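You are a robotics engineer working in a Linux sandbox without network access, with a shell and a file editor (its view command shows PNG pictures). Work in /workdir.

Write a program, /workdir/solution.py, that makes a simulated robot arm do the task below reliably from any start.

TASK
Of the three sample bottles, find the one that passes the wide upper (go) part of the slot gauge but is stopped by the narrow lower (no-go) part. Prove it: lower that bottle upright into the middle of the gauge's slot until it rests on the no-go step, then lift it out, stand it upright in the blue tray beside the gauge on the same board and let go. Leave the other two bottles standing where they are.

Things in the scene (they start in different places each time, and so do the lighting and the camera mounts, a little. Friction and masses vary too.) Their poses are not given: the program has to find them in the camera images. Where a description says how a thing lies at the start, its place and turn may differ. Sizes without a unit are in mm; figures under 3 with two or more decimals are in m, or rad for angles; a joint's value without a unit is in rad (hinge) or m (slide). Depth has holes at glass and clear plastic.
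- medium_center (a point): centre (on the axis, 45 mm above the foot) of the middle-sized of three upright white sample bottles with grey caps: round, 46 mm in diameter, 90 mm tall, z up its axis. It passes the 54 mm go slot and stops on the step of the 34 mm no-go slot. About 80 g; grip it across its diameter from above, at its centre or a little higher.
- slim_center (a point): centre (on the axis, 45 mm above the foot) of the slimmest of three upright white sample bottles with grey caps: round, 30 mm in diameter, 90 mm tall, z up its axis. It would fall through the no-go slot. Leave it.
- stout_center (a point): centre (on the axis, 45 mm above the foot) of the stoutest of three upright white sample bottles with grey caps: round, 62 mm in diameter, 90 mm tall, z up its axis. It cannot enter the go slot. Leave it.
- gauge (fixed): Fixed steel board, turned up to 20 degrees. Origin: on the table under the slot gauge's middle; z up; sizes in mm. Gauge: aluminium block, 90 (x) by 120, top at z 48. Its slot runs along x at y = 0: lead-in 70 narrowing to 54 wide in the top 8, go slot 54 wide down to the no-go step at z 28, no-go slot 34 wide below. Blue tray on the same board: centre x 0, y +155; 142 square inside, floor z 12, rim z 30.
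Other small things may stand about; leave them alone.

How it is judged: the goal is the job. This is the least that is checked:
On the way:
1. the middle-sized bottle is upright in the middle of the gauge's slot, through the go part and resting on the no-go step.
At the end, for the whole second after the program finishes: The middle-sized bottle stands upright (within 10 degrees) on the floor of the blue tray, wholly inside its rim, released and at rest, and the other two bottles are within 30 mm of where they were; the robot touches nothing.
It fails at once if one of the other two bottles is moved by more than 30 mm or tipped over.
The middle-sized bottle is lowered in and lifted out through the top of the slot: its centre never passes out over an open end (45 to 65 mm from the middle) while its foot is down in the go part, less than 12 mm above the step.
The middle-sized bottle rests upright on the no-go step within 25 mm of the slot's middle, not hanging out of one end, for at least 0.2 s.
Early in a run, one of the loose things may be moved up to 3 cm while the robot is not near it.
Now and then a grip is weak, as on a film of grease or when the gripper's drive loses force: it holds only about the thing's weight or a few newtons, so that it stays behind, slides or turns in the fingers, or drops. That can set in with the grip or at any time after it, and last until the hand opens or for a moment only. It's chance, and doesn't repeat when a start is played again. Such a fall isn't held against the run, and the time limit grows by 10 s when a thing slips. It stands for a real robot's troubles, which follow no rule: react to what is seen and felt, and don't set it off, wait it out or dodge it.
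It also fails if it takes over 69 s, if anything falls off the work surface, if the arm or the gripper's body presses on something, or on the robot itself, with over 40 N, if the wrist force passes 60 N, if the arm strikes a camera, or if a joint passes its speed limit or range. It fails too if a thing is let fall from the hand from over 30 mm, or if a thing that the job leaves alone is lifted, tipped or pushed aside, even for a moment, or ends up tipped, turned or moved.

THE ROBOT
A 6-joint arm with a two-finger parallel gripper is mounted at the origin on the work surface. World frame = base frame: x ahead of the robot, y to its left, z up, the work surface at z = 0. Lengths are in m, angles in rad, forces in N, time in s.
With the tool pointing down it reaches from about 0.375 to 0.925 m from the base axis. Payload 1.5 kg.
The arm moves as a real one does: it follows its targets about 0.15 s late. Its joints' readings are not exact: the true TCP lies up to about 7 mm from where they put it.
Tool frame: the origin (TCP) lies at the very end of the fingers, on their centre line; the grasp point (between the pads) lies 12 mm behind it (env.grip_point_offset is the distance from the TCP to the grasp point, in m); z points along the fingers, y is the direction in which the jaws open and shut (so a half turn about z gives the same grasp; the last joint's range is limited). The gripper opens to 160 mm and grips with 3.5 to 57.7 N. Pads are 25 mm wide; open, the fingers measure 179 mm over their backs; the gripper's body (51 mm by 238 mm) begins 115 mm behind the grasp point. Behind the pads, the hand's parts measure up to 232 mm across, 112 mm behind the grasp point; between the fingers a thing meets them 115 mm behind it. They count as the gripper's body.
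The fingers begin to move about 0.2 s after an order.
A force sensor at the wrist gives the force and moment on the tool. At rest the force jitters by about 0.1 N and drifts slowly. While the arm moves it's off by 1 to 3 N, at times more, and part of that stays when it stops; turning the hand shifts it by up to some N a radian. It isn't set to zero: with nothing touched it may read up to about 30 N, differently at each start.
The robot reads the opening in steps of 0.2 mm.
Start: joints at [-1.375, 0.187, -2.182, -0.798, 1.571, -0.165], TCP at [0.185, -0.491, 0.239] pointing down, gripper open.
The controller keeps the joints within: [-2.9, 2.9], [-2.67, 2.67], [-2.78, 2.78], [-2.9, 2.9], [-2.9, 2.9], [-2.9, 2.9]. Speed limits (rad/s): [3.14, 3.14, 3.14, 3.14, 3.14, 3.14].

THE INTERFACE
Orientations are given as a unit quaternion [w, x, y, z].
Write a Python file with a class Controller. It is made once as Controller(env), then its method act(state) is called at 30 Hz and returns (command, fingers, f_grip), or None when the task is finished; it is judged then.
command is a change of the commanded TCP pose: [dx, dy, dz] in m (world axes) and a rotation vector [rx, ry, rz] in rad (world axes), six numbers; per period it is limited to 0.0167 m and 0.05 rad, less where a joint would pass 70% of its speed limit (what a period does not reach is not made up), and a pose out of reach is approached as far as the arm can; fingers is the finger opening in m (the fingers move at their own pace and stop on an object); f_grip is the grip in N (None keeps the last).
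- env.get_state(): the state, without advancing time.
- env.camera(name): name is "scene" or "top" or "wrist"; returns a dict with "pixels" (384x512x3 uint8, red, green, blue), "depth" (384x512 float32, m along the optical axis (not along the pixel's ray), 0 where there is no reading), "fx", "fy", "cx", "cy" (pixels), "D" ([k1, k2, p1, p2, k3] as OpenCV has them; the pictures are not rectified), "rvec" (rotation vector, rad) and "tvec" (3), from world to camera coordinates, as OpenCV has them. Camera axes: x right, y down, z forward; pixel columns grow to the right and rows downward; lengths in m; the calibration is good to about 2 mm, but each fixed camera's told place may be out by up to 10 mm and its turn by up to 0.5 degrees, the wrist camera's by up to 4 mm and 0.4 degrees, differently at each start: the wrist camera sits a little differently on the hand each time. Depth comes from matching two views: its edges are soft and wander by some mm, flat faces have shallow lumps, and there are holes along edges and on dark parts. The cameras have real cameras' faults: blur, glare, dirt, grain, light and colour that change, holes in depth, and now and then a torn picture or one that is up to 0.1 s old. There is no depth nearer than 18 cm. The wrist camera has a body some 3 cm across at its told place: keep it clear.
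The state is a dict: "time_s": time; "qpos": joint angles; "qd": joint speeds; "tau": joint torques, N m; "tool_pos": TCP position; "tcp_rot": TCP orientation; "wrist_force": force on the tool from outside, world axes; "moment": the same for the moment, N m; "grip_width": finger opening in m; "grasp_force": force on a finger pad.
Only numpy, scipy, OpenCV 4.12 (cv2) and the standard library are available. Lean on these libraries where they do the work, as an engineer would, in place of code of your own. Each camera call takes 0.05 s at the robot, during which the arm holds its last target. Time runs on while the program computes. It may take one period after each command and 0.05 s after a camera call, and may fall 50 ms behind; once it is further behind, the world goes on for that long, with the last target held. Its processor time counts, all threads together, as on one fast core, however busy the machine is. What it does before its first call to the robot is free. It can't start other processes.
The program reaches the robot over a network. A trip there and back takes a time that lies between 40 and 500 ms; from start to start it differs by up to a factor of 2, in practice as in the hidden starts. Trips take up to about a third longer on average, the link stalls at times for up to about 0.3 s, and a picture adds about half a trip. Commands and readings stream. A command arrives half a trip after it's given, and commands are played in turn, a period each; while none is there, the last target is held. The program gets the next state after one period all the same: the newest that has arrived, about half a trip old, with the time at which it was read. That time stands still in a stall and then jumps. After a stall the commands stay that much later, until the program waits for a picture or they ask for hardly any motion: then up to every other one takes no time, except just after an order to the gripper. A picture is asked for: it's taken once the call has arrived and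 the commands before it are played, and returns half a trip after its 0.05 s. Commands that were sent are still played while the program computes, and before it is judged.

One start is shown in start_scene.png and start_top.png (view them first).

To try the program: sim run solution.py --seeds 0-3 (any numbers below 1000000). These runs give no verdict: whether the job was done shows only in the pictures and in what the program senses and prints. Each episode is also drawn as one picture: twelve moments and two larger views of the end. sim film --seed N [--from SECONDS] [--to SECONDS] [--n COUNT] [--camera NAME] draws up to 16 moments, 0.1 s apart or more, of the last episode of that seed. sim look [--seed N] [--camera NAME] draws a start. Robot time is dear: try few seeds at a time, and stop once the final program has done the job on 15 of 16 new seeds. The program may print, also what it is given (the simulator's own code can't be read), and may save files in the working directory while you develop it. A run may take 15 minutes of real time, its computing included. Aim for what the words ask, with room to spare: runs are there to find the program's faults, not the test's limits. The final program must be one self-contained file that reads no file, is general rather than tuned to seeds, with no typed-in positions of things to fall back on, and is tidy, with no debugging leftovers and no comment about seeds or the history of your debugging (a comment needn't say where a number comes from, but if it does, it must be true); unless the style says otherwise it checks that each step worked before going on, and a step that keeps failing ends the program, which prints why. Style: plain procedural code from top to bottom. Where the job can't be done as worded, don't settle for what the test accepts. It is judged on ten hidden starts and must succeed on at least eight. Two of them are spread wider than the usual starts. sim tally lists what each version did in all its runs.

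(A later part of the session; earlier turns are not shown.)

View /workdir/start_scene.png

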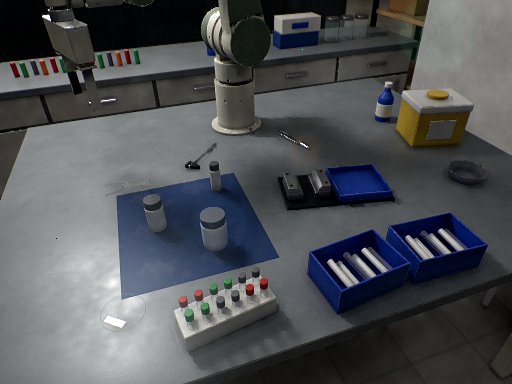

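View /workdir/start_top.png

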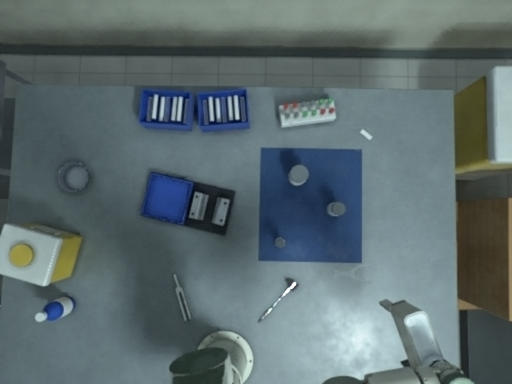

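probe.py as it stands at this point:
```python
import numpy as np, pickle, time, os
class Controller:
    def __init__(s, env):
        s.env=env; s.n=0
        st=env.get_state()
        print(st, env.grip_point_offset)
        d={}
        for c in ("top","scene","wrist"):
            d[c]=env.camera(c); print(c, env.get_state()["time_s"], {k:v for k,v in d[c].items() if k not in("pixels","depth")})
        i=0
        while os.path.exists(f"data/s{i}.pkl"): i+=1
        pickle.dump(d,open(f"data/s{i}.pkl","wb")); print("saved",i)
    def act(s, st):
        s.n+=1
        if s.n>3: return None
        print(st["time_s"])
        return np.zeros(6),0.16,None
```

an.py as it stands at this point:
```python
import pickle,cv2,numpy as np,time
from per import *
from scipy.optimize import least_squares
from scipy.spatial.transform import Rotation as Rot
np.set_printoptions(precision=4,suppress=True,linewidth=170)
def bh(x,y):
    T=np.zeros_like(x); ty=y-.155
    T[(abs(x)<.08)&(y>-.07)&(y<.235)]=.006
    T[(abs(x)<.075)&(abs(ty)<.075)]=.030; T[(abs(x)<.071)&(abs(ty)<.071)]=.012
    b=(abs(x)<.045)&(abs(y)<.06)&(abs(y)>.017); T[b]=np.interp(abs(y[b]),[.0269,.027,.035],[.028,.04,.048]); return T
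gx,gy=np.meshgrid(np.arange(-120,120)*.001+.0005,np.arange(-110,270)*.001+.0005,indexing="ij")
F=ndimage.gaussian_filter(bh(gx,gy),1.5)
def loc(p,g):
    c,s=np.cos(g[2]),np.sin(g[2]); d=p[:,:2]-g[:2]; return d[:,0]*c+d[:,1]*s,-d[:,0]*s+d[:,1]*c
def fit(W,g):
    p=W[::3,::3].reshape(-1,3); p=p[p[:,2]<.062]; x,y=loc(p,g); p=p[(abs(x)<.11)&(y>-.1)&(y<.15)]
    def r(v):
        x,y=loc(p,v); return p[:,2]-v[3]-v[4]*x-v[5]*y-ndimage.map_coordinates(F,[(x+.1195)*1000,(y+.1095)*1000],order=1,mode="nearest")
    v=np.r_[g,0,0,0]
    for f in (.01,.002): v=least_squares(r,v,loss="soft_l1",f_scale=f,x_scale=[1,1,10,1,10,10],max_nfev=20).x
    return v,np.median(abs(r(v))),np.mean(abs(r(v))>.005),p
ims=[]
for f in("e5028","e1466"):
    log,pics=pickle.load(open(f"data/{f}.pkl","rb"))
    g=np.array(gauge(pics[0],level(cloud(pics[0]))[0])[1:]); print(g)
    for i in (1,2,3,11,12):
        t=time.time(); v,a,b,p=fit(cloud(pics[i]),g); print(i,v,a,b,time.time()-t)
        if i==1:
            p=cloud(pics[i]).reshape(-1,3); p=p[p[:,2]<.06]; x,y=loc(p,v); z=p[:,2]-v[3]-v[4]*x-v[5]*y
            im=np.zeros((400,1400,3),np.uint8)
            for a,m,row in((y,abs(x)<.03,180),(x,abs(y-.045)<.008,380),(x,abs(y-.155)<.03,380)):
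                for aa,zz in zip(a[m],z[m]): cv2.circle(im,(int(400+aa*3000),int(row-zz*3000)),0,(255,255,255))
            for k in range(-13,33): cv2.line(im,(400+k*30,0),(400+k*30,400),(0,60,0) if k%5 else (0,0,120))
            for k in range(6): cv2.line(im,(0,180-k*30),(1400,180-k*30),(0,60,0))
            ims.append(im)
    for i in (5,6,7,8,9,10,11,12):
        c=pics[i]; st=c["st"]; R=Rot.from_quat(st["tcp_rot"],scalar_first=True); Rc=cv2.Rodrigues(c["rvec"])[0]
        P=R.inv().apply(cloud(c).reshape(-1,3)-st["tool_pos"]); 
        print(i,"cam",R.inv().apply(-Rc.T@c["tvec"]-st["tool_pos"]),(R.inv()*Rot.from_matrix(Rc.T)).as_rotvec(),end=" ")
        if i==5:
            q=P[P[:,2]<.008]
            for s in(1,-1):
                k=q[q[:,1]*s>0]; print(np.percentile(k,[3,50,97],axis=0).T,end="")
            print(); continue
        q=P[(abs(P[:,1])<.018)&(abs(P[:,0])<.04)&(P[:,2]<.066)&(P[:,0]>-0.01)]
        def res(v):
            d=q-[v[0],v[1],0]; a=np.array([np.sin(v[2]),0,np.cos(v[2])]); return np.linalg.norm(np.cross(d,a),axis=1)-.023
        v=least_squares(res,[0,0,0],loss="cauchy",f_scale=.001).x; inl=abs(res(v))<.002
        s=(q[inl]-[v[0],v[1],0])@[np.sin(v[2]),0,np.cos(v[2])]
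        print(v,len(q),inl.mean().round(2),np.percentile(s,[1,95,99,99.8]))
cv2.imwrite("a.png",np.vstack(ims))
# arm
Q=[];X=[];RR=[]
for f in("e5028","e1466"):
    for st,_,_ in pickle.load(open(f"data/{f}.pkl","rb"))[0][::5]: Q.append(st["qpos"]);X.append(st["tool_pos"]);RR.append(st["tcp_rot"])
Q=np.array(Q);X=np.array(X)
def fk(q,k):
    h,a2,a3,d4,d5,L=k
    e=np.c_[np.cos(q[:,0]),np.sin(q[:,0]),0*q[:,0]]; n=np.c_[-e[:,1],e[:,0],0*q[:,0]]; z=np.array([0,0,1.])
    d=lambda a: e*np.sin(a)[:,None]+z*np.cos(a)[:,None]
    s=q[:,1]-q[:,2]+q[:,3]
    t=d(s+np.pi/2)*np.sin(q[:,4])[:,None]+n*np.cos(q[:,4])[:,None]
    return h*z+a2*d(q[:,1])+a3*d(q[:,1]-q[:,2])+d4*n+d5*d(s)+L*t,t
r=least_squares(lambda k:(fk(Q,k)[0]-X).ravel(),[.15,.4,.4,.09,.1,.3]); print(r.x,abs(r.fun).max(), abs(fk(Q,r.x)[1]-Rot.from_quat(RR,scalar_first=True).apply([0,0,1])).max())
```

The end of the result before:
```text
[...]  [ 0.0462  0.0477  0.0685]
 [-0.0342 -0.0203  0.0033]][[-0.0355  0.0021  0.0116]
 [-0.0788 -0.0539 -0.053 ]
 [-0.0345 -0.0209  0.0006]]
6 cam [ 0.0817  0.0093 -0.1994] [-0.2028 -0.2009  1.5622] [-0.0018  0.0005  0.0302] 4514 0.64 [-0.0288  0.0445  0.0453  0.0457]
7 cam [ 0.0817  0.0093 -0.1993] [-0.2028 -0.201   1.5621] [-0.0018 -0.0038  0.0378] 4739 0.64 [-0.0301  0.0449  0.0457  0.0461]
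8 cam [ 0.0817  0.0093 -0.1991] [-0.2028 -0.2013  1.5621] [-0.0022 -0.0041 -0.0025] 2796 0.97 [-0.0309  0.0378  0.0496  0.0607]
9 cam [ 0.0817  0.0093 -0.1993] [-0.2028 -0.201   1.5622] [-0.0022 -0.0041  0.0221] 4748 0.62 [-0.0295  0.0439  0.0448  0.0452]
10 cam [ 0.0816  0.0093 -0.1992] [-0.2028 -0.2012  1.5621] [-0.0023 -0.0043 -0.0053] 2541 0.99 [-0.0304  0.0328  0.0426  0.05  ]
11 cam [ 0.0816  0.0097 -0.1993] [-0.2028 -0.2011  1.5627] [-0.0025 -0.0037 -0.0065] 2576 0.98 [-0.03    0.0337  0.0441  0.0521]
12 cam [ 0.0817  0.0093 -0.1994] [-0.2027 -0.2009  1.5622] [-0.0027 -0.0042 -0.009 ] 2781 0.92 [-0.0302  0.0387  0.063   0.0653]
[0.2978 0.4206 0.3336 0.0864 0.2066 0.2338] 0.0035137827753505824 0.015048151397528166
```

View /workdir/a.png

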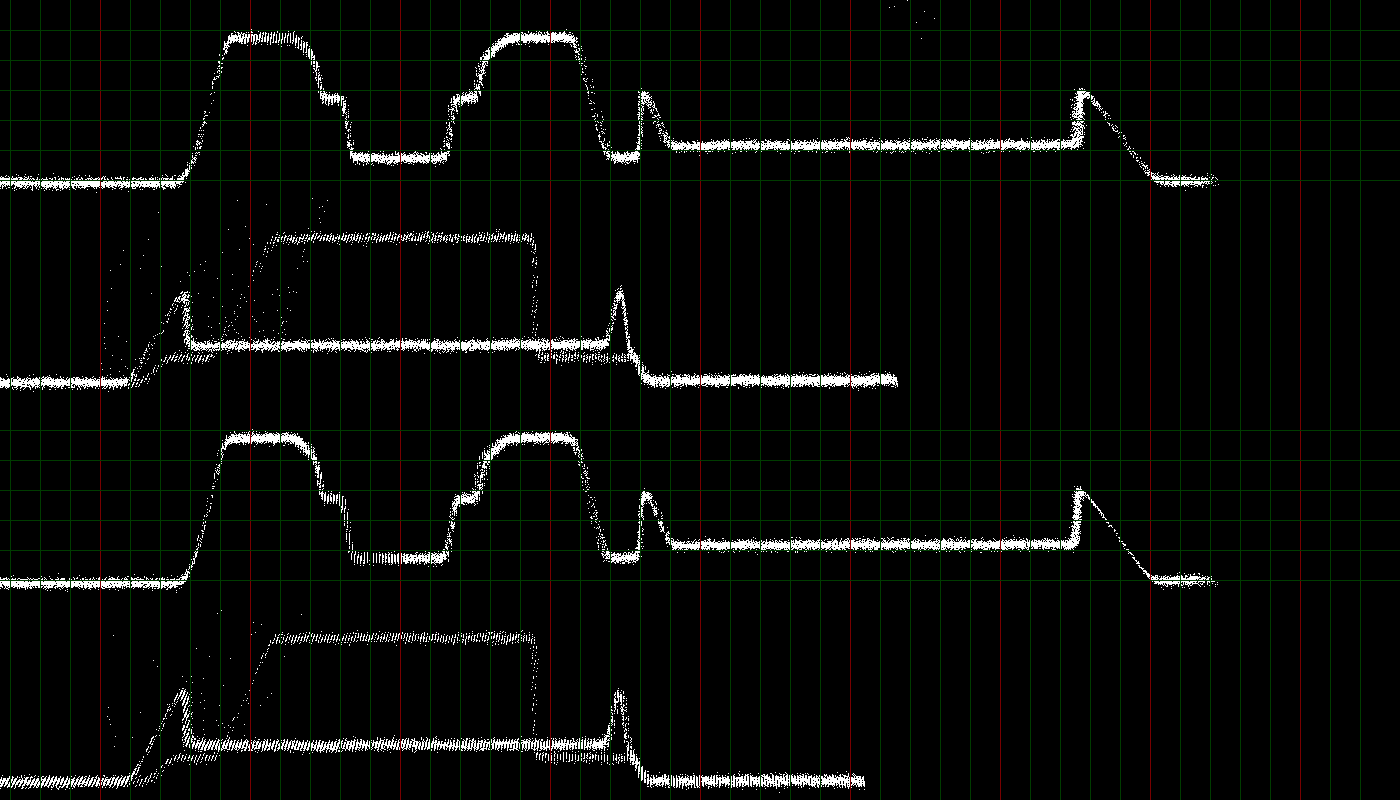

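```bash
cd /workdir; cat > solution.py <<'E'
"""Gauge the middle-sized sample bottle in the slot gauge, then stand it in the blue tray.

The top camera gives the rough layout. Everything the hand acts on is measured again in the
wrist camera's depth, as is the bottle in the fingers, so that the errors of the camera mount
and of the joint readings cancel. The steps are generators that yield one command per period.
"""
from itertools import permutations
from types import SimpleNamespace

import cv2
import numpy as np
from scipy import ndimage
from scipy.optimize import least_squares
from scipy.spatial import cKDTree
from scipy.spatial.distance import cdist
from scipy.spatial.transform import Rotation

# Bottles
DIAMETERS = np.array([0.030, 0.046, 0.062])
RADIUS = 0.023
HEIGHT = 0.090

# Board, in its own frame
BOARD_TOP = 0.008
GAUGE_TOP = 0.048
STEP_TOP = 0.028
TRAY_Y = 0.155
TRAY_HALF = 0.071
TRAY_FLOOR = 0.012
TRAY_RIM = 0.030

# Arm: shoulder height, upper arm, forearm, side offset, wrist link, wrist to TCP
LINKS = (0.298, 0.421, 0.334, 0.086, 0.207, 0.234)

# Handling
PERIOD = 1 / 30
WIDE_OPEN = 0.160
GRASP_OPEN = 0.076
GRIP_FORCE = 20.0
GRASP_HEIGHT = 0.038        # fingertips above the bottle's foot
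CARRY_HEIGHT = 0.076        # bottle's foot above the table
LOOK_HEIGHT = 0.190         # fingertips above the table
TOUCH_FORCE = 4.0
BUMP_FORCE = 18.0
MAX_SETBACKS = 5
UP = np.array([0.0, 0.0, 1.0])


class Setback(Exception):
    """A step did not work; the job can go on from what is seen now."""


class GiveUp(Exception):
    """The job cannot be finished."""


# ---------------------------------------------------------------- geometry

def hand_rotation(yaw, pitch):
    """Hand pointing down, its camera side heading along yaw, leaning to that side by pitch."""
    return Rotation.from_euler("ZYX", [yaw, pitch, np.pi])


def held_axis(tilt):
    """Foot-to-cap direction, in the tool frame, of a bottle that leans to the camera side."""
    return np.array([np.sin(tilt), 0.0, -np.cos(tilt)])


def wrap(angle):
    return (angle + np.pi) % (2 * np.pi) - np.pi


def to_board(board, points):
    return Rotation.from_euler("z", -board.yaw).apply(points - board.origin)


def from_board(board, points):
    return Rotation.from_euler("z", board.yaw).apply(points) + board.origin


def board_height(x, y):
    """Height of the board with its gauge and tray, in the board's frame."""
    height = np.where((abs(x) < 0.080) & (y > -0.066) & (y < 0.232), BOARD_TOP, 0.0)
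    from_tray = np.maximum(abs(x), abs(y - TRAY_Y))
    height[from_tray < TRAY_HALF + 0.004] = TRAY_RIM
    height[from_tray < TRAY_HALF] = TRAY_FLOOR
    block = (abs(x) < 0.045) & (abs(y) > 0.017) & (abs(y) < 0.060)
    height[block] = np.interp(abs(y[block]), [0.0269, 0.027, 0.035], [STEP_TOP, 0.040, GAUGE_TOP])
    return height


BOARD_X, BOARD_Y = np.meshgrid(np.arange(-0.1195, 0.12, 0.001), np.arange(-0.1095, 0.27, 0.001),
                               indexing="ij")
BOARD_MAP = board_height(BOARD_X, BOARD_Y)
BOARD_SOFT = ndimage.gaussian_filter(BOARD_MAP, 1.5)
BOARD_GROWN = ndimage.maximum_filter(BOARD_MAP, 7)


def sample_board(height_map, local):
    cells = [(local[:, 0] - BOARD_X[0, 0]) * 1000, (local[:, 1] - BOARD_Y[0, 0]) * 1000]
    return ndimage.map_coordinates(height_map, cells, order=1, mode="nearest")


def reachable(position, yaw, pitch):
    """Whether the arm can take this hand pose with room to spare in every joint."""
    shoulder, upper, fore, side, link, hand = LINKS
    tool_x, _, tool_z = hand_rotation(yaw, pitch).as_matrix().T
    wrist = position - hand * tool_z
    distance = np.hypot(wrist[0], wrist[1])
    if distance < 0.3:
        return False
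    base = np.arctan2(wrist[1], wrist[0]) - np.arcsin(side / distance)
    ahead, left = np.array([np.cos(base), np.sin(base), 0]), np.array([-np.sin(base), np.cos(base), 0])
    wrist_axis = np.cross(tool_z, left)
    wrist_axis /= np.linalg.norm(wrist_axis)
    arm = wrist - link * wrist_axis - shoulder * UP
    span = np.hypot(arm @ ahead, arm[2])
    elbow = np.arccos(np.clip((span ** 2 - upper ** 2 - fore ** 2) / (2 * upper * fore), -1, 1))
    forearm = (np.arctan2(arm @ ahead, arm[2]) + elbow
               - np.arctan2(fore * np.sin(elbow), upper + fore * np.cos(elbow)))
    bend = np.arctan2(wrist_axis @ ahead, wrist_axis[2]) - forearm
    roll = np.arccos(np.clip(tool_x @ wrist_axis, -1, 1))
    return 0.4 < elbow < 2.68 and abs(bend) < 2.3 and roll < 2.7 and abs(yaw - base) < 2.7


# ---------------------------------------------------------------- perception

def intrinsics(picture):
    return np.array([[picture["fx"], 0, picture["cx"]], [0, picture["fy"], picture["cy"]], [0, 0, 1]])


def point_cloud(picture):
    """World point of every pixel; NaN where there is no depth."""
    depth = picture["depth"]
    pixels = np.indices(depth.shape, dtype=np.float32)[::-1].reshape(2, -1).T
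    rays = cv2.undistortPoints(pixels[:, None].copy(), intrinsics(picture), picture["D"])[:, 0]
    points = np.c_[rays, np.ones(len(rays))] * np.where(depth > 0, depth, np.nan).reshape(-1, 1)
    points = (points - picture["tvec"]) @ cv2.Rodrigues(picture["rvec"])[0]
    return points.reshape(*depth.shape, 3)


def level(cloud):
    """The cloud with its heights measured from the fitted table plane."""
    points = cloud[::4, ::4].reshape(-1, 3)
    points = points[abs(points[:, 2]) < 0.03]
    design = np.c_[points[:, :2], np.ones(len(points))]
    plane = np.array([0, 0, np.median(points[:, 2])])
    for band in (0.010, 0.006, 0.004, 0.003):
        on_table = abs(points[:, 2] - design @ plane) < band
        plane = np.linalg.lstsq(design[on_table], points[on_table, 2], rcond=None)[0]
    return cloud - (cloud[..., :2] @ plane[:2] + plane[2])[..., None] * UP


def regions(mask, least_pixels):
    count, labels, stats, _ = cv2.connectedComponentsWithStats(mask.astype(np.uint8))
    return [labels == i for i in range(1, count) if stats[i, cv2.CC_STAT_AREA] >= least_pixels]


def disc(points):
    """Centre, mean diameter and roundness (1 for a circle) of a patch seen from above."""
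    widths = 4 * np.sqrt(np.linalg.eigvalsh(np.cov(points[:, :2].T)))
    return np.r_[points[:, :2].mean(axis=0), np.median(points[:, 2])], widths.mean(), widths[0] / widths[1]


def rough_bottles(cloud):
    """Places (slim, medium, stout) of the three free-standing bottles in the top view, or None."""
    found = []
    for region in regions(cloud[..., 2] > 0.06, 12):
        points = cloud[region]
        top = np.percentile(points[:, 2], 90)
        if not 0.078 < top < 0.105:
            continue
        centre, diameter, roundness = disc(points[points[:, 2] > top - 0.02])
        gap = np.hypot(cloud[..., 0] - centre[0], cloud[..., 1] - centre[1]) - diameter / 2
        crowding = np.mean(cloud[..., 2][(gap > 0.014) & (gap < 0.032)] > 0.025)
        if crowding < 0.3 and roundness > 0.4 and diameter < 0.08:
            found.append([centre[0], centre[1], top, diameter + 0.005])   # soft edges narrow a cap
    if len(found) < 3:
        return None
    trios = np.array(list(permutations(found, 3)))
    misfit = ((trios[..., 3] - DIAMETERS) ** 2 + (trios[..., 2] - HEIGHT) ** 2).sum(axis=1)
    return trios[np.argmin(misfit), :, :2]


def rough_board(cloud):
    """Board pose from matching its height model against the top view, or None."""
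    cell, corner, shape, half = 0.004, np.array([0.1, -0.8]), (250, 400), 62
    points = cloud[cloud[..., 2] > -0.03]
    edges = [corner[i] + (np.arange(shape[i] + 1) - 0.5) * cell for i in (0, 1)]
    total, count = (ndimage.gaussian_filter(np.histogram2d(*points[:, :2].T, edges, weights=w)[0], 0.8)
                    for w in (np.minimum(points[:, 2], 0.08), None))
    heights = (total / (count + 1e-4)).astype(np.float32)
    grid_x, grid_y = (np.indices((2 * half + 1, 2 * half + 1)) - half) * cell
    matches = []
    for yaw in np.radians(np.arange(-48, 49, 3)):
        x, y = grid_x * np.cos(yaw) + grid_y * np.sin(yaw), grid_y * np.cos(yaw) - grid_x * np.sin(yaw)
        mask = ((abs(x) < 0.095) & (y > -0.085) & (y < 0.245)).astype(np.float32)
        model = ndimage.gaussian_filter(board_height(x, y), 1.0).astype(np.float32)
        misfit = cv2.matchTemplate(heights, model, cv2.TM_SQDIFF, mask=mask) / mask.sum()
        least, _, (column, row), _ = cv2.minMaxLoc(misfit)
        matches.append((least, yaw, row, column))
    least, yaw, row, column = min(matches)
    if least > 0.009 ** 2:
        return None
    return SimpleNamespace(origin=np.r_[corner + (np.array([row, column]) + half) * cell, 0.0], yaw=yaw)


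def fit_board(cloud, guess):
    """Board pose refined in a wrist view, or None if the model does not fit."""
    points = cloud[::3, ::3].reshape(-1, 3)
    points = points[points[:, 2] < 0.065]
    local = to_board(guess, points)
    points = points[(abs(local[:, 0]) < 0.11) & (local[:, 1] > -0.10) & (local[:, 1] < 0.15)]
    if len(points) < 1000:
        return None

    def residuals(v):
        local = to_board(SimpleNamespace(origin=v[:3], yaw=v[3]), points)
        return local[:, 2] - local[:, :2] @ v[4:] - sample_board(BOARD_SOFT, local)

    v = np.r_[guess.origin, guess.yaw, 0, 0]
    for scale in (0.010, 0.002):
        v = least_squares(residuals, v, loss="soft_l1", f_scale=scale, x_scale=[1, 1, 1, 10, 10, 10],
                          max_nfev=25).x
    if np.mean(abs(residuals(v)) > 0.005) > 0.15:
        return None
    return SimpleNamespace(origin=v[:3], yaw=v[3])


def standing_caps(cloud, ceiling):
    """(centre, diameter) of the level round tops below the ceiling in a wrist view."""
    mask = ((cloud[..., 2] > 0.074) & (cloud[..., 2] < ceiling)).astype(np.uint8)
    caps = []
    for region in regions(cv2.morphologyEx(mask, cv2.MORPH_OPEN, np.ones((3, 3))), 200):
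        points = cloud[region]
        face = points[abs(points[:, 2] - np.percentile(points[:, 2], 75)) < 0.004]
        centre, diameter, roundness = disc(face)
        if roundness > 0.8:
            caps.append((centre, diameter + 0.002))
    return caps


def fit_fallen(picture, cloud, mask):
    """Centre and foot-to-cap axis of the middle-sized bottle lying or leaning in the mask, or None."""
    mask = cv2.morphologyEx(mask.astype(np.uint8), cv2.MORPH_CLOSE, np.ones((3, 3)))
    mask = cv2.morphologyEx(mask, cv2.MORPH_OPEN, np.ones((9, 9)))
    for region in regions(mask, 500):
        region &= picture["depth"] > 0
        points, shades = cloud[region], picture["pixels"][region].mean(axis=1)
        crest = points[points[:, 2] > np.percentile(points[:, 2], 30)]
        middle = crest.mean(axis=0)
        long_axis = np.linalg.eigh(np.cov(crest.T))[1][:, 2]

        def off_surface(v):
            return np.linalg.norm(np.cross(points - v[:3], v[3:] / np.linalg.norm(v[3:])), axis=1) - RADIUS

        v = least_squares(off_surface, np.r_[middle - 0.8 * RADIUS * UP, long_axis], loss="cauchy",
                          f_scale=0.001, max_nfev=30).x
        axis = v[3:] / np.linalg.norm(v[3:]) * np.copysign(1, v[5])
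        on_surface = abs(off_surface(v)) < 0.002
        if on_surface.mean() < 0.45:
            continue
        along, shades = (points[on_surface] - v[:3]) @ axis, shades[on_surface]
        low, high = np.percentile(along, [0.5, 99.5])
        if abs(high - low - HEIGHT) > 0.018:
            continue
        centre = v[:3] + axis * (low + high) / 2
        darker_below = shades[along < low + 0.012].mean() < shades[along > high - 0.012].mean()
        return centre, -axis if darker_below and axis[2] < 0.7 else axis
    return None


def fit_hold(picture, cloud, position, rotation):
    """The held bottle's foot (tool frame) and tilt about the jaw axis, or None if not made out."""
    points = rotation.inv().apply(cloud[::2, ::2].reshape(-1, 3) - position)
    points = points[(abs(points[:, 1]) < 0.016) & (abs(points[:, 0]) < 0.07) & (points[:, 2] < 0.06)]
    if len(points) < 80:
        return None

    # The side that faces the camera gives the axis: vote for its tilt, then fit a cylinder.
    bulge = np.sqrt(RADIUS ** 2 - points[:, 1] ** 2)
    votes = []
    for tilt in np.radians(np.arange(-70, 71, 2)):
        offsets = points[:, 0] * np.cos(tilt) + points[:, 2] * np.sin(tilt) - bulge
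        counts, edges = np.histogram(offsets, np.arange(-0.05, 0.05, 0.001))
        counts = np.convolve(counts, [1, 2, 2, 2, 1], "same")
        votes.append((counts.max(), edges[counts.argmax()] / np.cos(tilt), tilt))
    _, x, tilt = max(votes)

    def off_surface(v):
        return np.linalg.norm(np.cross(points - [v[0], v[1], 0], held_axis(v[2])), axis=1) - RADIUS

    v = least_squares(off_surface, [x, 0, tilt], loss="cauchy", f_scale=0.0007, x_scale=[1, 1, 30]).x
    side = points[abs(off_surface(v)) < 0.0015]
    axis, through = held_axis(v[2]), np.array([v[0], v[1], 0])
    if len(side) < 150 or abs(v[1]) > 0.008 or np.ptp(side @ axis) < 0.02:
        return None

    # The cap is too near for depth, but the background shows again past its far edge.
    along = np.arange(-0.02, 0.085, 0.0005)
    far_side = through + np.outer(along, axis) + RADIUS * np.array([axis[2], 0, -axis[0]])
    line = np.concatenate([rotation.apply(far_side + [0, dy, 0]) + position for dy in (-0.003, 0, 0.003)])
    pixels = cv2.projectPoints(line, picture["rvec"], picture["tvec"], intrinsics(picture), picture["D"])[0]
    depth = ndimage.map_coordinates(picture["depth"], pixels[:, 0, ::-1].T, order=0, cval=np.inf)
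    line_depth = line @ cv2.Rodrigues(picture["rvec"])[0][2] + picture["tvec"][2]
    clear = (depth > line_depth + 0.02).reshape(3, -1).mean(axis=0)
    edge = np.argmin(np.cumsum(clear - 0.5))
    if not 0 < edge < len(along) - 1:
        return None
    return SimpleNamespace(foot=through + axis * (along[edge] - HEIGHT), tilt=v[2])


# ---------------------------------------------------------------- clearance

def obstacles(job):
    """Points on top of the things that are to be left alone."""
    angles = np.linspace(0, 2 * np.pi, 24, endpoint=False)
    ring = np.c_[np.cos(angles), np.sin(angles)]
    rims = [np.c_[place + ring * diameter / 2, np.full(len(ring), HEIGHT)]
            for place, diameter in zip(job.others, DIAMETERS[::2])]
    return np.vstack([job.clutter, *rims])


def hand_clearance(job, position, yaw, pitch):
    """Least gap between the obstacles and the opened hand when it comes straight down to this pose."""
    finger = GRASP_OPEN / 2
    outline = [[x, s * y, z] for x in (-0.013, 0.013) for s in (-1, 1) for y in (finger, finger + 0.012)
               for z in (0, -0.03, -0.06, -0.09)]
    outline += [[x, y, z] for x in (-0.03, 0.03) for y in np.linspace(-0.12, 0.12, 9) for z in (-0.12, -0.17)]
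    outline += [[0.10, y, z] for y in (-0.01, 0.03) for z in (-0.18, -0.22)]
    outline = hand_rotation(yaw, pitch).apply(outline) + position
    things = obstacles(job)
    things = things[np.linalg.norm(things - position, axis=1) < 0.35]
    gaps = np.maximum(cdist(outline[:, :2], things[:, :2]), outline[:, 2:] - things[:, 2])
    return gaps.min(initial=1.0)


def route(job, start, goal):
    """Waypoints (x, y) that lead the bottle round the obstacles, and the least gap on the way."""
    things = obstacles(job)
    tree = cKDTree(things[things[:, 2] > 0.05, :2])
    shifts = np.arange(-0.24, 0.25, 0.03)
    vias = (start + goal) / 2 + np.stack(np.meshgrid(shifts, shifts), -1).reshape(-1, 2)
    vias = vias[abs(np.linalg.norm(vias, axis=1) - 0.62) < 0.22]
    share = np.linspace(0, 1, 25)[:, None]
    best = None
    for waypoints in [[goal]] + [[via, goal] for via in vias]:
        legs = list(zip([start] + waypoints, waypoints))
        gaps = tree.query(np.vstack([a + (b - a) * share for a, b in legs]), distance_upper_bound=0.2)[0]
        cost = (sum(np.linalg.norm(b - a) + 0.05 for a, b in legs)
                + 20 * max(0, min(0.075, gaps[0], gaps[-1]) - gaps.min()))
        if best is None or cost < best[0]:
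            best = cost, waypoints, gaps.min()
    return best[1:]


# ---------------------------------------------------------------- motion

def send(job, position, rotation):
    """One period towards a new target; watches the grip meanwhile."""
    command = np.r_[position - job.position, (rotation * job.rotation.inv()).as_rotvec()]
    job.position, job.rotation = position, rotation
    yield command
    if job.hold is None:
        return
    job.last_seen = job.state["tool_pos"][:2].copy()
    if job.state["grip_width"] < 0.036:
        job.hold = None
        raise Setback("the bottle slipped out of the fingers")
    if job.grip_trusted and job.state["grasp_force"] < 0.6 * GRIP_FORCE:
        raise Setback("the grip lost its force")


def pause(job, seconds):
    for _ in range(round(seconds / PERIOD)):
        yield from send(job, job.position, job.rotation)


def move(job, position, yaw=None, pitch=None, speed=0.2):
    """Smooth straight move at this mean speed; backs off if the wrist feels a bump."""
    start = np.r_[job.position, job.yaw, job.pitch]
    change = np.r_[position, job.yaw if yaw is None else yaw, job.pitch if pitch is None else pitch] - start
    distance, turn = np.linalg.norm(change[:3]), np.linalg.norm(change[3:])
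    seconds = max(distance / speed, np.sqrt(6 * distance / 0.9), turn / 0.85, np.sqrt(6 * turn / 5), 0.2)
    force = job.state["wrist_force"].copy()
    for share in np.linspace(0, 1, int(seconds / PERIOD) + 2)[1:]:
        pose = start + change * share ** 2 * (3 - 2 * share)
        job.yaw, job.pitch = pose[3:]
        yield from send(job, pose[:3], hand_rotation(job.yaw, job.pitch))
        if np.linalg.norm(job.state["wrist_force"] - force) > BUMP_FORCE + 5 * turn:
            retreat = (job.state["tool_pos"] - job.position) / 6
            for _ in range(7):
                yield from send(job, job.position + retreat, job.rotation)
            raise Setback("the hand bumped into something")


def rise(job, height):
    if job.position[2] < height - 0.002:
        yield from move(job, np.r_[job.position[:2], height])


def look(job, touching=False):
    """Wrist picture and cloud once the arm is at rest; a free arm's target is reset to its reading."""
    yield from pause(job, 0.35)
    picture = job.env.camera("wrist")
    job.state = job.env.get_state()
    if not touching and np.abs(job.state["qd"]).max() < 0.03:
        job.position, job.rotation = tool_pose(job.state)
    return picture, point_cloud(picture)


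def tool_pose(state):
    return np.array(state["tool_pos"]), Rotation.from_quat(np.roll(state["tcp_rot"], -1))


def close_fingers(job):
    """Close until the pads press on something or meet; returns whether the bottle is between them."""
    job.opening = 0.0
    deadline, steady = job.state["time_s"] + 2.5, 0
    while steady < 5 and job.state["time_s"] < deadline and job.state["grip_width"] > 0.03:
        width = job.state["grip_width"]
        yield from pause(job, PERIOD)
        pressing = job.state["grasp_force"] > 1.0 and abs(job.state["grip_width"] - width) < 0.0003
        steady = steady + 1 if pressing else 0
    return abs(job.state["grip_width"] - 2 * RADIUS) < 0.005


def open_fingers(job):
    job.hold, job.opening = None, GRASP_OPEN
    deadline = job.state["time_s"] + 3.0
    while job.state["grip_width"] < GRASP_OPEN - 0.008:
        if job.state["time_s"] > deadline:
            raise GiveUp("the fingers do not open")
        yield from pause(job, PERIOD)


# ---------------------------------------------------------------- steps

def survey(job):
    """Rough layout from the top camera."""
    for _ in range(4):
        cloud = level(point_cloud(job.env.camera("top")))
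        bottles, job.board = rough_bottles(cloud), rough_board(cloud)
        if bottles is not None and job.board is not None:
            break
    else:
        raise GiveUp("the top camera does not show three bottles and the gauge")
    points = cloud[(cloud[..., 2] > 0.018) & (cloud[..., 2] < 0.18)]
    local = to_board(job.board, points)
    on_board = (abs(local[:, 0]) < 0.095) & (local[:, 1] > -0.08) & (local[:, 1] < 0.25)
    on_bottle = (cdist(points[:, :2], bottles) < DIAMETERS / 2 + 0.025).any(axis=1)
    job.clutter = points[~on_board & ~on_bottle][::2]
    job.last_seen, job.others = bottles[1], bottles[::2]
    job.state = job.env.get_state()
    job.position, job.rotation = tool_pose(job.state)
    heading = job.rotation.apply([1, 0, 0])
    job.yaw, job.pitch = np.arctan2(heading[1], heading[0]), 0.0


def measure_board(job):
    """Measure the gauge from above its slot and bring the rough layout into line with it."""
    yield from move(job, job.board.origin + LOOK_HEIGHT * UP, job.board.yaw, speed=0.3)
    for _ in range(3):
        _, cloud = yield from look(job)
        board = fit_board(cloud, job.board)
        if board is not None:
            break
    else:
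        raise GiveUp("the wrist camera does not make out the gauge")
    shift = board.origin - job.board.origin
    job.clutter, job.others, job.last_seen = job.clutter + shift, job.others + shift[:2], job.last_seen + shift[:2]
    job.board = board
    job.step = from_board(board, [0, 0, STEP_TOP])
    job.tray = from_board(board, [0, TRAY_Y, TRAY_FLOOR])
    spot_standing(job, cloud)


def spot_standing(job, cloud):
    """Note where the other bottles stand; returns the middle-sized one's foot if it stands in view."""
    feet = []
    for centre, diameter in standing_caps(cloud, min(0.135, job.position[2] - 0.012)):
        size = np.argmin(abs(DIAMETERS - diameter))
        if size == 1 and cdist([centre[:2]], job.others).min() > 0.035:
            feet.append(centre - HEIGHT * UP)
        elif size != 1 and np.linalg.norm(centre[:2] - job.others[size // 2]) < 0.05:
            job.others[size // 2] = centre[:2]
    feet = [foot for foot in feet if np.linalg.norm(foot[:2] - job.last_seen) < 0.15]
    return min(feet, key=lambda foot: np.linalg.norm(foot[:2] - job.last_seen), default=None)


def spot_fallen(job, picture, cloud):
    """Look for the bottle among what sticks up where nothing stood before."""
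    points = np.nan_to_num(cloud.reshape(-1, 3))
    local = to_board(job.board, points)
    new = (local[:, 2] > sample_board(BOARD_GROWN, local) + 0.008) & (local[:, 2] < 0.14)
    new &= (cdist(points[:, :2], job.others) > DIAMETERS[::2] / 2 + 0.005).all(axis=1)
    new[new] = cKDTree(job.clutter).query(points[new], distance_upper_bound=0.012)[0] > 0.012
    return fit_fallen(picture, cloud, new.reshape(cloud.shape[:2]))


def find_bottle(job):
    """Centre and axis of the middle-sized bottle, seen at rest from straight above."""
    yield from open_fingers(job)
    yield from rise(job, LOOK_HEIGHT)
    job.opening = WIDE_OPEN
    height, before = LOOK_HEIGHT, None
    for _ in range(7):
        above = np.r_[job.last_seen, height]
        above[:2] *= np.clip(np.linalg.norm(above[:2]), 0.38, 0.85) / np.linalg.norm(above[:2])
        yield from move(job, above, job.board.yaw, 0.0, speed=0.3)
        picture, cloud = yield from look(job)
        foot = spot_standing(job, cloud)
        if foot is not None:
            job.last_seen = foot[:2]
            return foot + HEIGHT / 2 * UP, UP
        fallen = spot_fallen(job, picture, cloud)
        if fallen is None:
            height, before = min(height + 0.12, 0.43), None
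        elif before is not None and np.linalg.norm(fallen[0] - before) < 0.006:
            return fallen
        else:
            height, before, job.last_seen = LOOK_HEIGHT, fallen[0], fallen[0][:2]
    raise GiveUp("the middle-sized bottle is not to be seen at rest")


def grip(job, foot, tilt):
    """Close on the bottle whose foot and tilt (in the hand's heading) are given in the world."""
    if not (yield from close_fingers(job)):
        raise Setback("the fingers did not close on a 46 mm bottle")
    job.hold = SimpleNamespace(foot=job.rotation.inv().apply(foot - job.position), tilt=tilt - job.pitch)
    if job.state["grasp_force"] < 0.6 * GRIP_FORCE:
        job.hold = None
        raise Setback("the grip has too little force")
    job.grip_trusted = True


def pick_standing(job, foot):
    """Grip the upright bottle from above, with the fingers turned clear of its neighbours."""
    turns = np.radians([0, 15, -15, 30, -30, 45, -45, 60, -60, 75, -75, 90, -90])
    gaps = [min(hand_clearance(job, foot + GRASP_HEIGHT * UP, job.board.yaw + turn, 0.0), 0.03) for turn in turns]
    if max(gaps) < 0.006:
        raise GiveUp("there is no room for the fingers round the bottle")
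    job.opening = GRASP_OPEN
    yield from move(job, foot + (HEIGHT + 0.035) * UP, job.board.yaw + turns[np.argmax(gaps)])
    _, cloud = yield from look(job)
    closer = spot_standing(job, cloud)
    if closer is None or np.linalg.norm(closer - foot) > 0.008:
        raise Setback("the bottle is not where it was seen")
    yield from move(job, closer + (HEIGHT + 0.012) * UP)
    yield from move(job, closer + GRASP_HEIGHT * UP, speed=0.08)
    yield from pause(job, 0.1)
    yield from grip(job, closer, 0.0)
    if abs(closer[2] - job.board.origin[2]) < 0.006:
        job.home = closer


def measure_hold(job, touching=False):
    """Update the bottle's pose in the fingers; returns whether it could be seen."""
    for _ in range(2):
        picture, cloud = yield from look(job, touching)
        hold = fit_hold(picture, cloud, *tool_pose(job.state))
        if hold is not None:
            job.hold = hold
            return True
    return False


def check_hold(job):
    """Make sure that the bottle has neither slid nor turned in the fingers."""
    before = job.hold
    if not (yield from measure_hold(job)):
        raise Setback("the bottle is not to be made out in the fingers")
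    if abs(job.hold.foot[2] - before.foot[2]) > 0.008 or abs(job.hold.tilt - before.tilt) > np.radians(6):
        raise Setback("the bottle slid or turned in the fingers")


def upright_pose(job, foot, yaw):
    """Hand position and pitch that hold the bottle upright with its foot at this point."""
    pitch = -job.hold.tilt if abs(job.hold.tilt) > np.radians(2.5) else 0.0
    return foot - hand_rotation(yaw, pitch).apply(job.hold.foot), pitch


def foot_position(job):
    position, rotation = tool_pose(job.state)
    return position + rotation.apply(job.hold.foot)


def lift(job, height=CARRY_HEIGHT):
    yield from rise(job, job.board.origin[2] + height - job.rotation.apply(job.hold.foot)[2])


def carry(job, place):
    """Carry the bottle low, round the other things, to above this place."""
    waypoints, gap = route(job, job.position[:2], place[:2])
    height = CARRY_HEIGHT if gap > 0.042 else HEIGHT + 0.04
    yield from lift(job, height)
    for waypoint in waypoints:
        position, pitch = upright_pose(job, np.r_[waypoint, job.board.origin[2] + height], job.board.yaw)
        yield from move(job, position, job.board.yaw, pitch, speed=0.16)


def feel_down(job, place):
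    """Lower the bottle upright until the wrist feels it bear; returns whether it did."""
    position, pitch = upright_pose(job, place, job.yaw)
    yield from move(job, np.r_[position[:2], job.position[2]], pitch=pitch)
    yield from move(job, np.r_[position[:2], min(job.position[2], position[2] + 0.026)], speed=0.1)
    free = job.state["wrist_force"][2]
    lowest, waited = position[2] - 0.006, 0.0
    while job.state["wrist_force"][2] - free < TOUCH_FORCE:
        if waited > 0.7:
            return False
        if job.position[2] > lowest:
            speed = 0.025 if job.position[2] > position[2] + 0.005 else 0.008
            yield from send(job, job.position - speed * PERIOD * UP, job.rotation)
        else:
            waited += PERIOD
            yield from pause(job, PERIOD)
    light_touch = max(job.state["tool_pos"][2] - 0.0015, job.position[2])
    yield from move(job, np.r_[job.position[:2], light_touch])
    return True


def lower_onto(job, place):
    """Lower the bottle until it is seen to stand on this place; returns whether the wrist felt it too."""
    for _ in range(3):
        felt = yield from feel_down(job, place)
        seen = yield from measure_hold(job, touching=True)
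        error = to_board(job.board, foot_position(job)) - to_board(job.board, place)
        if abs(error[2]) < 0.005 or (felt and place is not job.step and error[2] < 0.015):
            if (place is job.step and seen and abs(error[0]) < 0.015 and abs(error[1]) < 0.006
                    and abs(job.hold.tilt + job.pitch) < np.radians(5)):
                yield from pause(job, 0.3)
                job.proved = True
                print(f"{job.state['time_s']:.1f} s: the bottle passed the go slot and rests on the step")
            return felt
        yield from move(job, job.position + 0.012 * UP)
        yield from measure_hold(job)
    raise Setback("the bottle does not come to stand where it should")


def put_down(job):
    """After a setback with the bottle in the hand: stand it on the nearest known support and let go."""
    yield from measure_hold(job)
    if abs(job.hold.tilt) > np.radians(20):
        yield from stand_in_tray(job)
        return
    places = [place for place in (job.home, job.step, job.tray) if place is not None]
    place = min(places, key=lambda place: np.linalg.norm(place[:2] - job.position[:2]))
    if np.linalg.norm(place[:2] - foot_position(job)[:2]) > 0.015:
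        yield from carry(job, place)
        yield from measure_hold(job)
    yield from lower_onto(job, place)
    yield from open_fingers(job)


def pick_fallen(job, centre, axis):
    """Grip the fallen bottle with the hand leaning over its cap, so that it can be turned upright."""
    heading, lean = np.arctan2(axis[1], axis[0]), np.arccos(axis[2])
    across = np.array([-np.sin(heading), np.cos(heading), 0.0])
    if (yield from roll_clear(job, centre, heading, across)):
        return
    position = centre + 0.008 * axis - 0.004 * UP
    options = []
    for yaw, sense in ((wrap(heading), 1), (wrap(heading + np.pi), -1)):
        for share in (0.5, 0.42, 0.34):
            pitch = sense * share * lean
            if all(reachable(position + height * UP, yaw, pitch) for height in (0, 0.16)):
                gap = min(hand_clearance(job, position, yaw, pitch), 0.025)
                options.append((gap + 0.01 * share - 0.001 * abs(yaw - job.yaw), yaw, pitch, sense))
    if not options or max(options)[0] < 0.008:
        raise GiveUp("the fallen bottle cannot be reached safely")
    _, yaw, pitch, sense = max(options)
    job.opening = GRASP_OPEN
    yield from move(job, np.r_[position[:2], LOOK_HEIGHT], yaw, pitch)
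    yield from move(job, position + 0.04 * UP)
    yield from move(job, position, speed=0.04)
    yield from pause(job, 0.1)
    yield from grip(job, centre - HEIGHT / 2 * axis, sense * lean)
    yield from stand_in_tray(job)


def roll_clear(job, centre, heading, across):
    """If the board leaves a finger no room beside the fallen bottle, roll it away from that side."""
    def ground(side):
        spots = [centre + side * across * out + np.cross(across, UP) * along
                 for out in (0.026, 0.034, 0.042, 0.050) for along in (-0.02, 0, 0.02)]
        return job.board.origin[2] + sample_board(BOARD_GROWN, to_board(job.board, np.array(spots))).max()

    floor, side = max((ground(side), side) for side in (-1, 1))
    if floor < centre[2] - 0.016:
        return False
    if floor > centre[2] + 0.008 or ground(-side) > centre[2] - 0.016:
        raise GiveUp("the fallen bottle is wedged where the fingers cannot get round it")
    position = np.r_[(centre - side * 0.032 * across)[:2], floor + 0.004]
    yaw = wrap(2 * heading) / 2
    job.opening = 0.130
    yield from move(job, position + 0.06 * UP, yaw, 0.0)
    yield from move(job, position, speed=0.05)
    for job.opening in np.linspace(0.130, 0.050, 30):
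        yield from pause(job, PERIOD)
    yield from pause(job, 0.8)
    job.last_seen = position[:2]
    return True


def stand_in_tray(job):
    """Turn a bottle that is held aslant upright, stand it in the tray and let go."""
    options = []
    for yaw in np.radians(np.arange(-150, 151, 15)):
        position, pitch = upright_pose(job, job.tray, yaw)
        if all(reachable(position + height * UP, yaw, pitch) for height in (0, 0.16)):
            gap = min(hand_clearance(job, position, yaw, pitch), 0.04)
            options.append((gap - 0.003 * abs(yaw - job.yaw), yaw))
    if not options:
        raise GiveUp("the arm cannot turn the bottle upright over the tray")
    yaw = max(options)[1]
    position, pitch = upright_pose(job, job.tray, yaw)
    yield from rise(job, LOOK_HEIGHT)
    yield from move(job, np.r_[position[:2], LOOK_HEIGHT], yaw, pitch)
    yield from feel_down(job, job.tray)
    yield from open_fingers(job)


def stands_in_tray(job, centre, axis):
    local = to_board(job.board, centre) - [0, TRAY_Y, TRAY_FLOOR + HEIGHT / 2]
    return axis[2] > 0.99 and abs(local[:2]).max() < TRAY_HALF - RADIUS - 0.004 and abs(local[2]) < 0.006


def gauge_and_place(job, foot):
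    """Pick the standing bottle, prove it in the gauge unless that is done, and stand it in the tray."""
    yield from pick_standing(job, foot)
    yield from lift(job)
    yield from check_hold(job)
    if not job.proved:
        yield from carry(job, job.step)
        yield from check_hold(job)
        felt = yield from lower_onto(job, job.step)
        if not job.proved:
            raise Setback("the bottle is not upright in the middle of the slot")
        if not felt:
            raise Setback("the bottle gave way in the fingers on the step")
        yield from lift(job)
        yield from check_hold(job)
    yield from carry(job, job.tray)
    yield from check_hold(job)
    yield from lower_onto(job, job.tray)
    yield from open_fingers(job)


def run(job):
    """The whole job. Each round starts from where the bottle is seen to be."""
    try:
        survey(job)
        yield from measure_board(job)
        for _ in range(MAX_ROUNDS):
            try:
                job.grip_trusted = False
                if job.hold is not None:
                    yield from put_down(job)
                centre, axis = yield from find_bottle(job)
                if job.proved and stands_in_tray(job, centre, axis):
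                    print(f"{job.state['time_s']:.1f} s: done, the gauged bottle stands in the tray")
                    return
                if axis[2] > 0.99:
                    yield from gauge_and_place(job, centre - HEIGHT / 2 * UP)
                else:
                    yield from pick_fallen(job, centre, axis)
            except Setback as setback:
                print(f"{job.state['time_s']:.1f} s: {setback}")
        raise GiveUp(f"the job is still not done after {MAX_ROUNDS} rounds")
    except (GiveUp, Setback) as reason:
        print(f"Stopped: {reason}")


class Controller:
    def __init__(self, env):
        self.job = SimpleNamespace(env=env, state=None, opening=WIDE_OPEN, hold=None, grip_trusted=False,
                                   home=None, proved=False)
        self.steps = run(self.job)

    def act(self, state):
        self.job.state = state
        command = next(self.steps, None)
        return None if command is None else (command, self.job.opening, GRIP_FORCE)
E
sed -i 's/^MAX_SETBACKS = 5/MAX_ROUNDS = 8/' solution.py
cat > t1.py <<'E'
import pickle,time,numpy as np
from solution import *
np.set_printoptions(precision=4,suppress=True,linewidth=170)
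for i in range(6):
    c=pickle.load(open(f"data/s{i}.pkl","rb"))["top"]; t=time.time(); W=level(point_cloud(c)); print(rough_bottles(W).ravel(),rough_board(W),round(time.time()-t,2))
for f in("e5028","e1466"):
    log,pics=pickle.load(open(f"data/{f}.pkl","rb"))
    g=rough_board(level(point_cloud(pics[0]))); print(fit_board(point_cloud(pics[1]),g))
    for i in (4,5): print(standing_caps(point_cloud(pics[i]),min(.135,pics[i]["st"]["tool_pos"][2]-.012)))
    for i in range(7,13):
        c=pics[i]; t=time.time(); print(i,c["st"]["tool_pos"][2].round(4),fit_hold(c,point_cloud(c),*tool_pose(c["st"])),round(time.time()-t,3))
E
python3 t1.py; sed -i 's/+n\*np.cos(q\[:,4\])/-n*np.cos(q[:,4])/' an.py; python3 an.py | tail -1
```

```text
[ 0.6324 -0.2226  0.5364 -0.2889  0.4364 -0.1577] namespace(origin=array([0.508, 0.072, 0.   ]), yaw=np.float64(-0.2617993877991494)) 0.26
[ 0.4061 -0.1809  0.5141 -0.2641  0.5852 -0.1699] namespace(origin=array([0.56 , 0.104, 0.   ]), yaw=np.float64(0.3141592653589793)) 0.24
[ 0.6449 -0.1899  0.4258 -0.1605  0.5873 -0.3439] namespace(origin=array([0.576, 0.008, 0.   ]), yaw=np.float64(-0.3141592653589793)) 0.26
[ 0.5612 -0.3676  0.6761 -0.2089  0.4249 -0.2409] namespace(origin=array([ 0.54 , -0.048,  0.   ]), yaw=np.float64(0.05235987755982989)) 0.25
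[ 0.4514 -0.1901  0.5733 -0.3073  0.6649 -0.2072] namespace(origin=array([0.572, 0.048, 0.   ]), yaw=np.float64(-0.3141592653589793)) 0.24
[ 0.6127 -0.2189  0.4059 -0.1534  0.5577 -0.2923] namespace(origin=array([0.588, 0.116, 0.   ]), yaw=np.float64(-0.15707963267948966)) 0.35
namespace(origin=array([ 0.5595,  0.0013, -0.0031]), yaw=np.float64(-0.3266259106594421))
[(array([ 0.4165, -0.1806,  0.0876]), np.float64(0.04309445548239045))]
[(array([ 0.417 , -0.1805,  0.0879]), np.float64(0.04362320036017921))]
7 0.0415 namespace(foot=array([-0.0006, -0.0005,  0.048 ]), tilt=np.float64(-0.028583267276661162)) 0.044
8 0.0698 namespace(foot=array([-0.0033, -0.0003,  0.0645]), tilt=np.float64(0.0008306239351534771)) 0.037
9 0.0438 namespace(foot=array([-0.0127,  0.0001,  0.0495]), tilt=np.float64(-0.001281128331780472)) 0.032
10 0.1533 namespace(foot=array([-0.0116,  0.    ,  0.0475]), tilt=np.float64(-0.009654580761826124)) 0.031
11 0.1611 namespace(foot=array([-0.0111,  0.0002,  0.0475]), tilt=np.float64(-0.014986738640325806)) 0.034
12 0.1056 namespace(foot=array([-0.0113, -0.0004,  0.0495]), tilt=np.float64(-0.011907745737668817)) 0.034
namespace(origin=array([ 0.5618,  0.0893, -0.0022]), yaw=np.float64(0.32226195665390134))
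[(array([ 0.5882, -0.1795,  0.0865]), np.float64(0.05905411033846909)), (array([ 0.5396, -0.2824,  0.0869]), np.float64(0.04256710376395854))]
[(array([ 0.5873, -0.1794,  0.0865]), np.float64(0.058538152321125275)), (array([ 0.5401, -0.2823,  0.087 ]), np.float64(0.0434080885474641))]
7 0.0416 namespace(foot=array([ 0.0003, -0.0038,  0.049 ]), tilt=np.float64(-0.04171625760011274)) 0.037
8 0.0697 namespace(foot=array([-0.0022, -0.004 ,  0.0475]), tilt=np.float64(0.0008748417224100402)) 0.027
9 0.0408 namespace(foot=array([-0.0011, -0.004 ,  0.0475]), tilt=np.float64(-0.023168996661215528)) 0.033
10 0.1561 namespace(foot=array([-0.0024, -0.0042,  0.0465]), tilt=np.float64(0.002036586967088195)) 0.025
11 0.1608 namespace(foot=array([-0.0027, -0.0035,  0.046 ]), tilt=np.float64(0.005559208072317369)) 0.025
12 0.1049 namespace(foot=array([-0.0031, -0.0041,  0.0485]), tilt=np.float64(0.008133423161359603)) 0.025
[0.3396 0.4205 0.3339 0.0863 0.2065 0.2752] 2.2385482356668263e-11 6.158268339717665e-16
```

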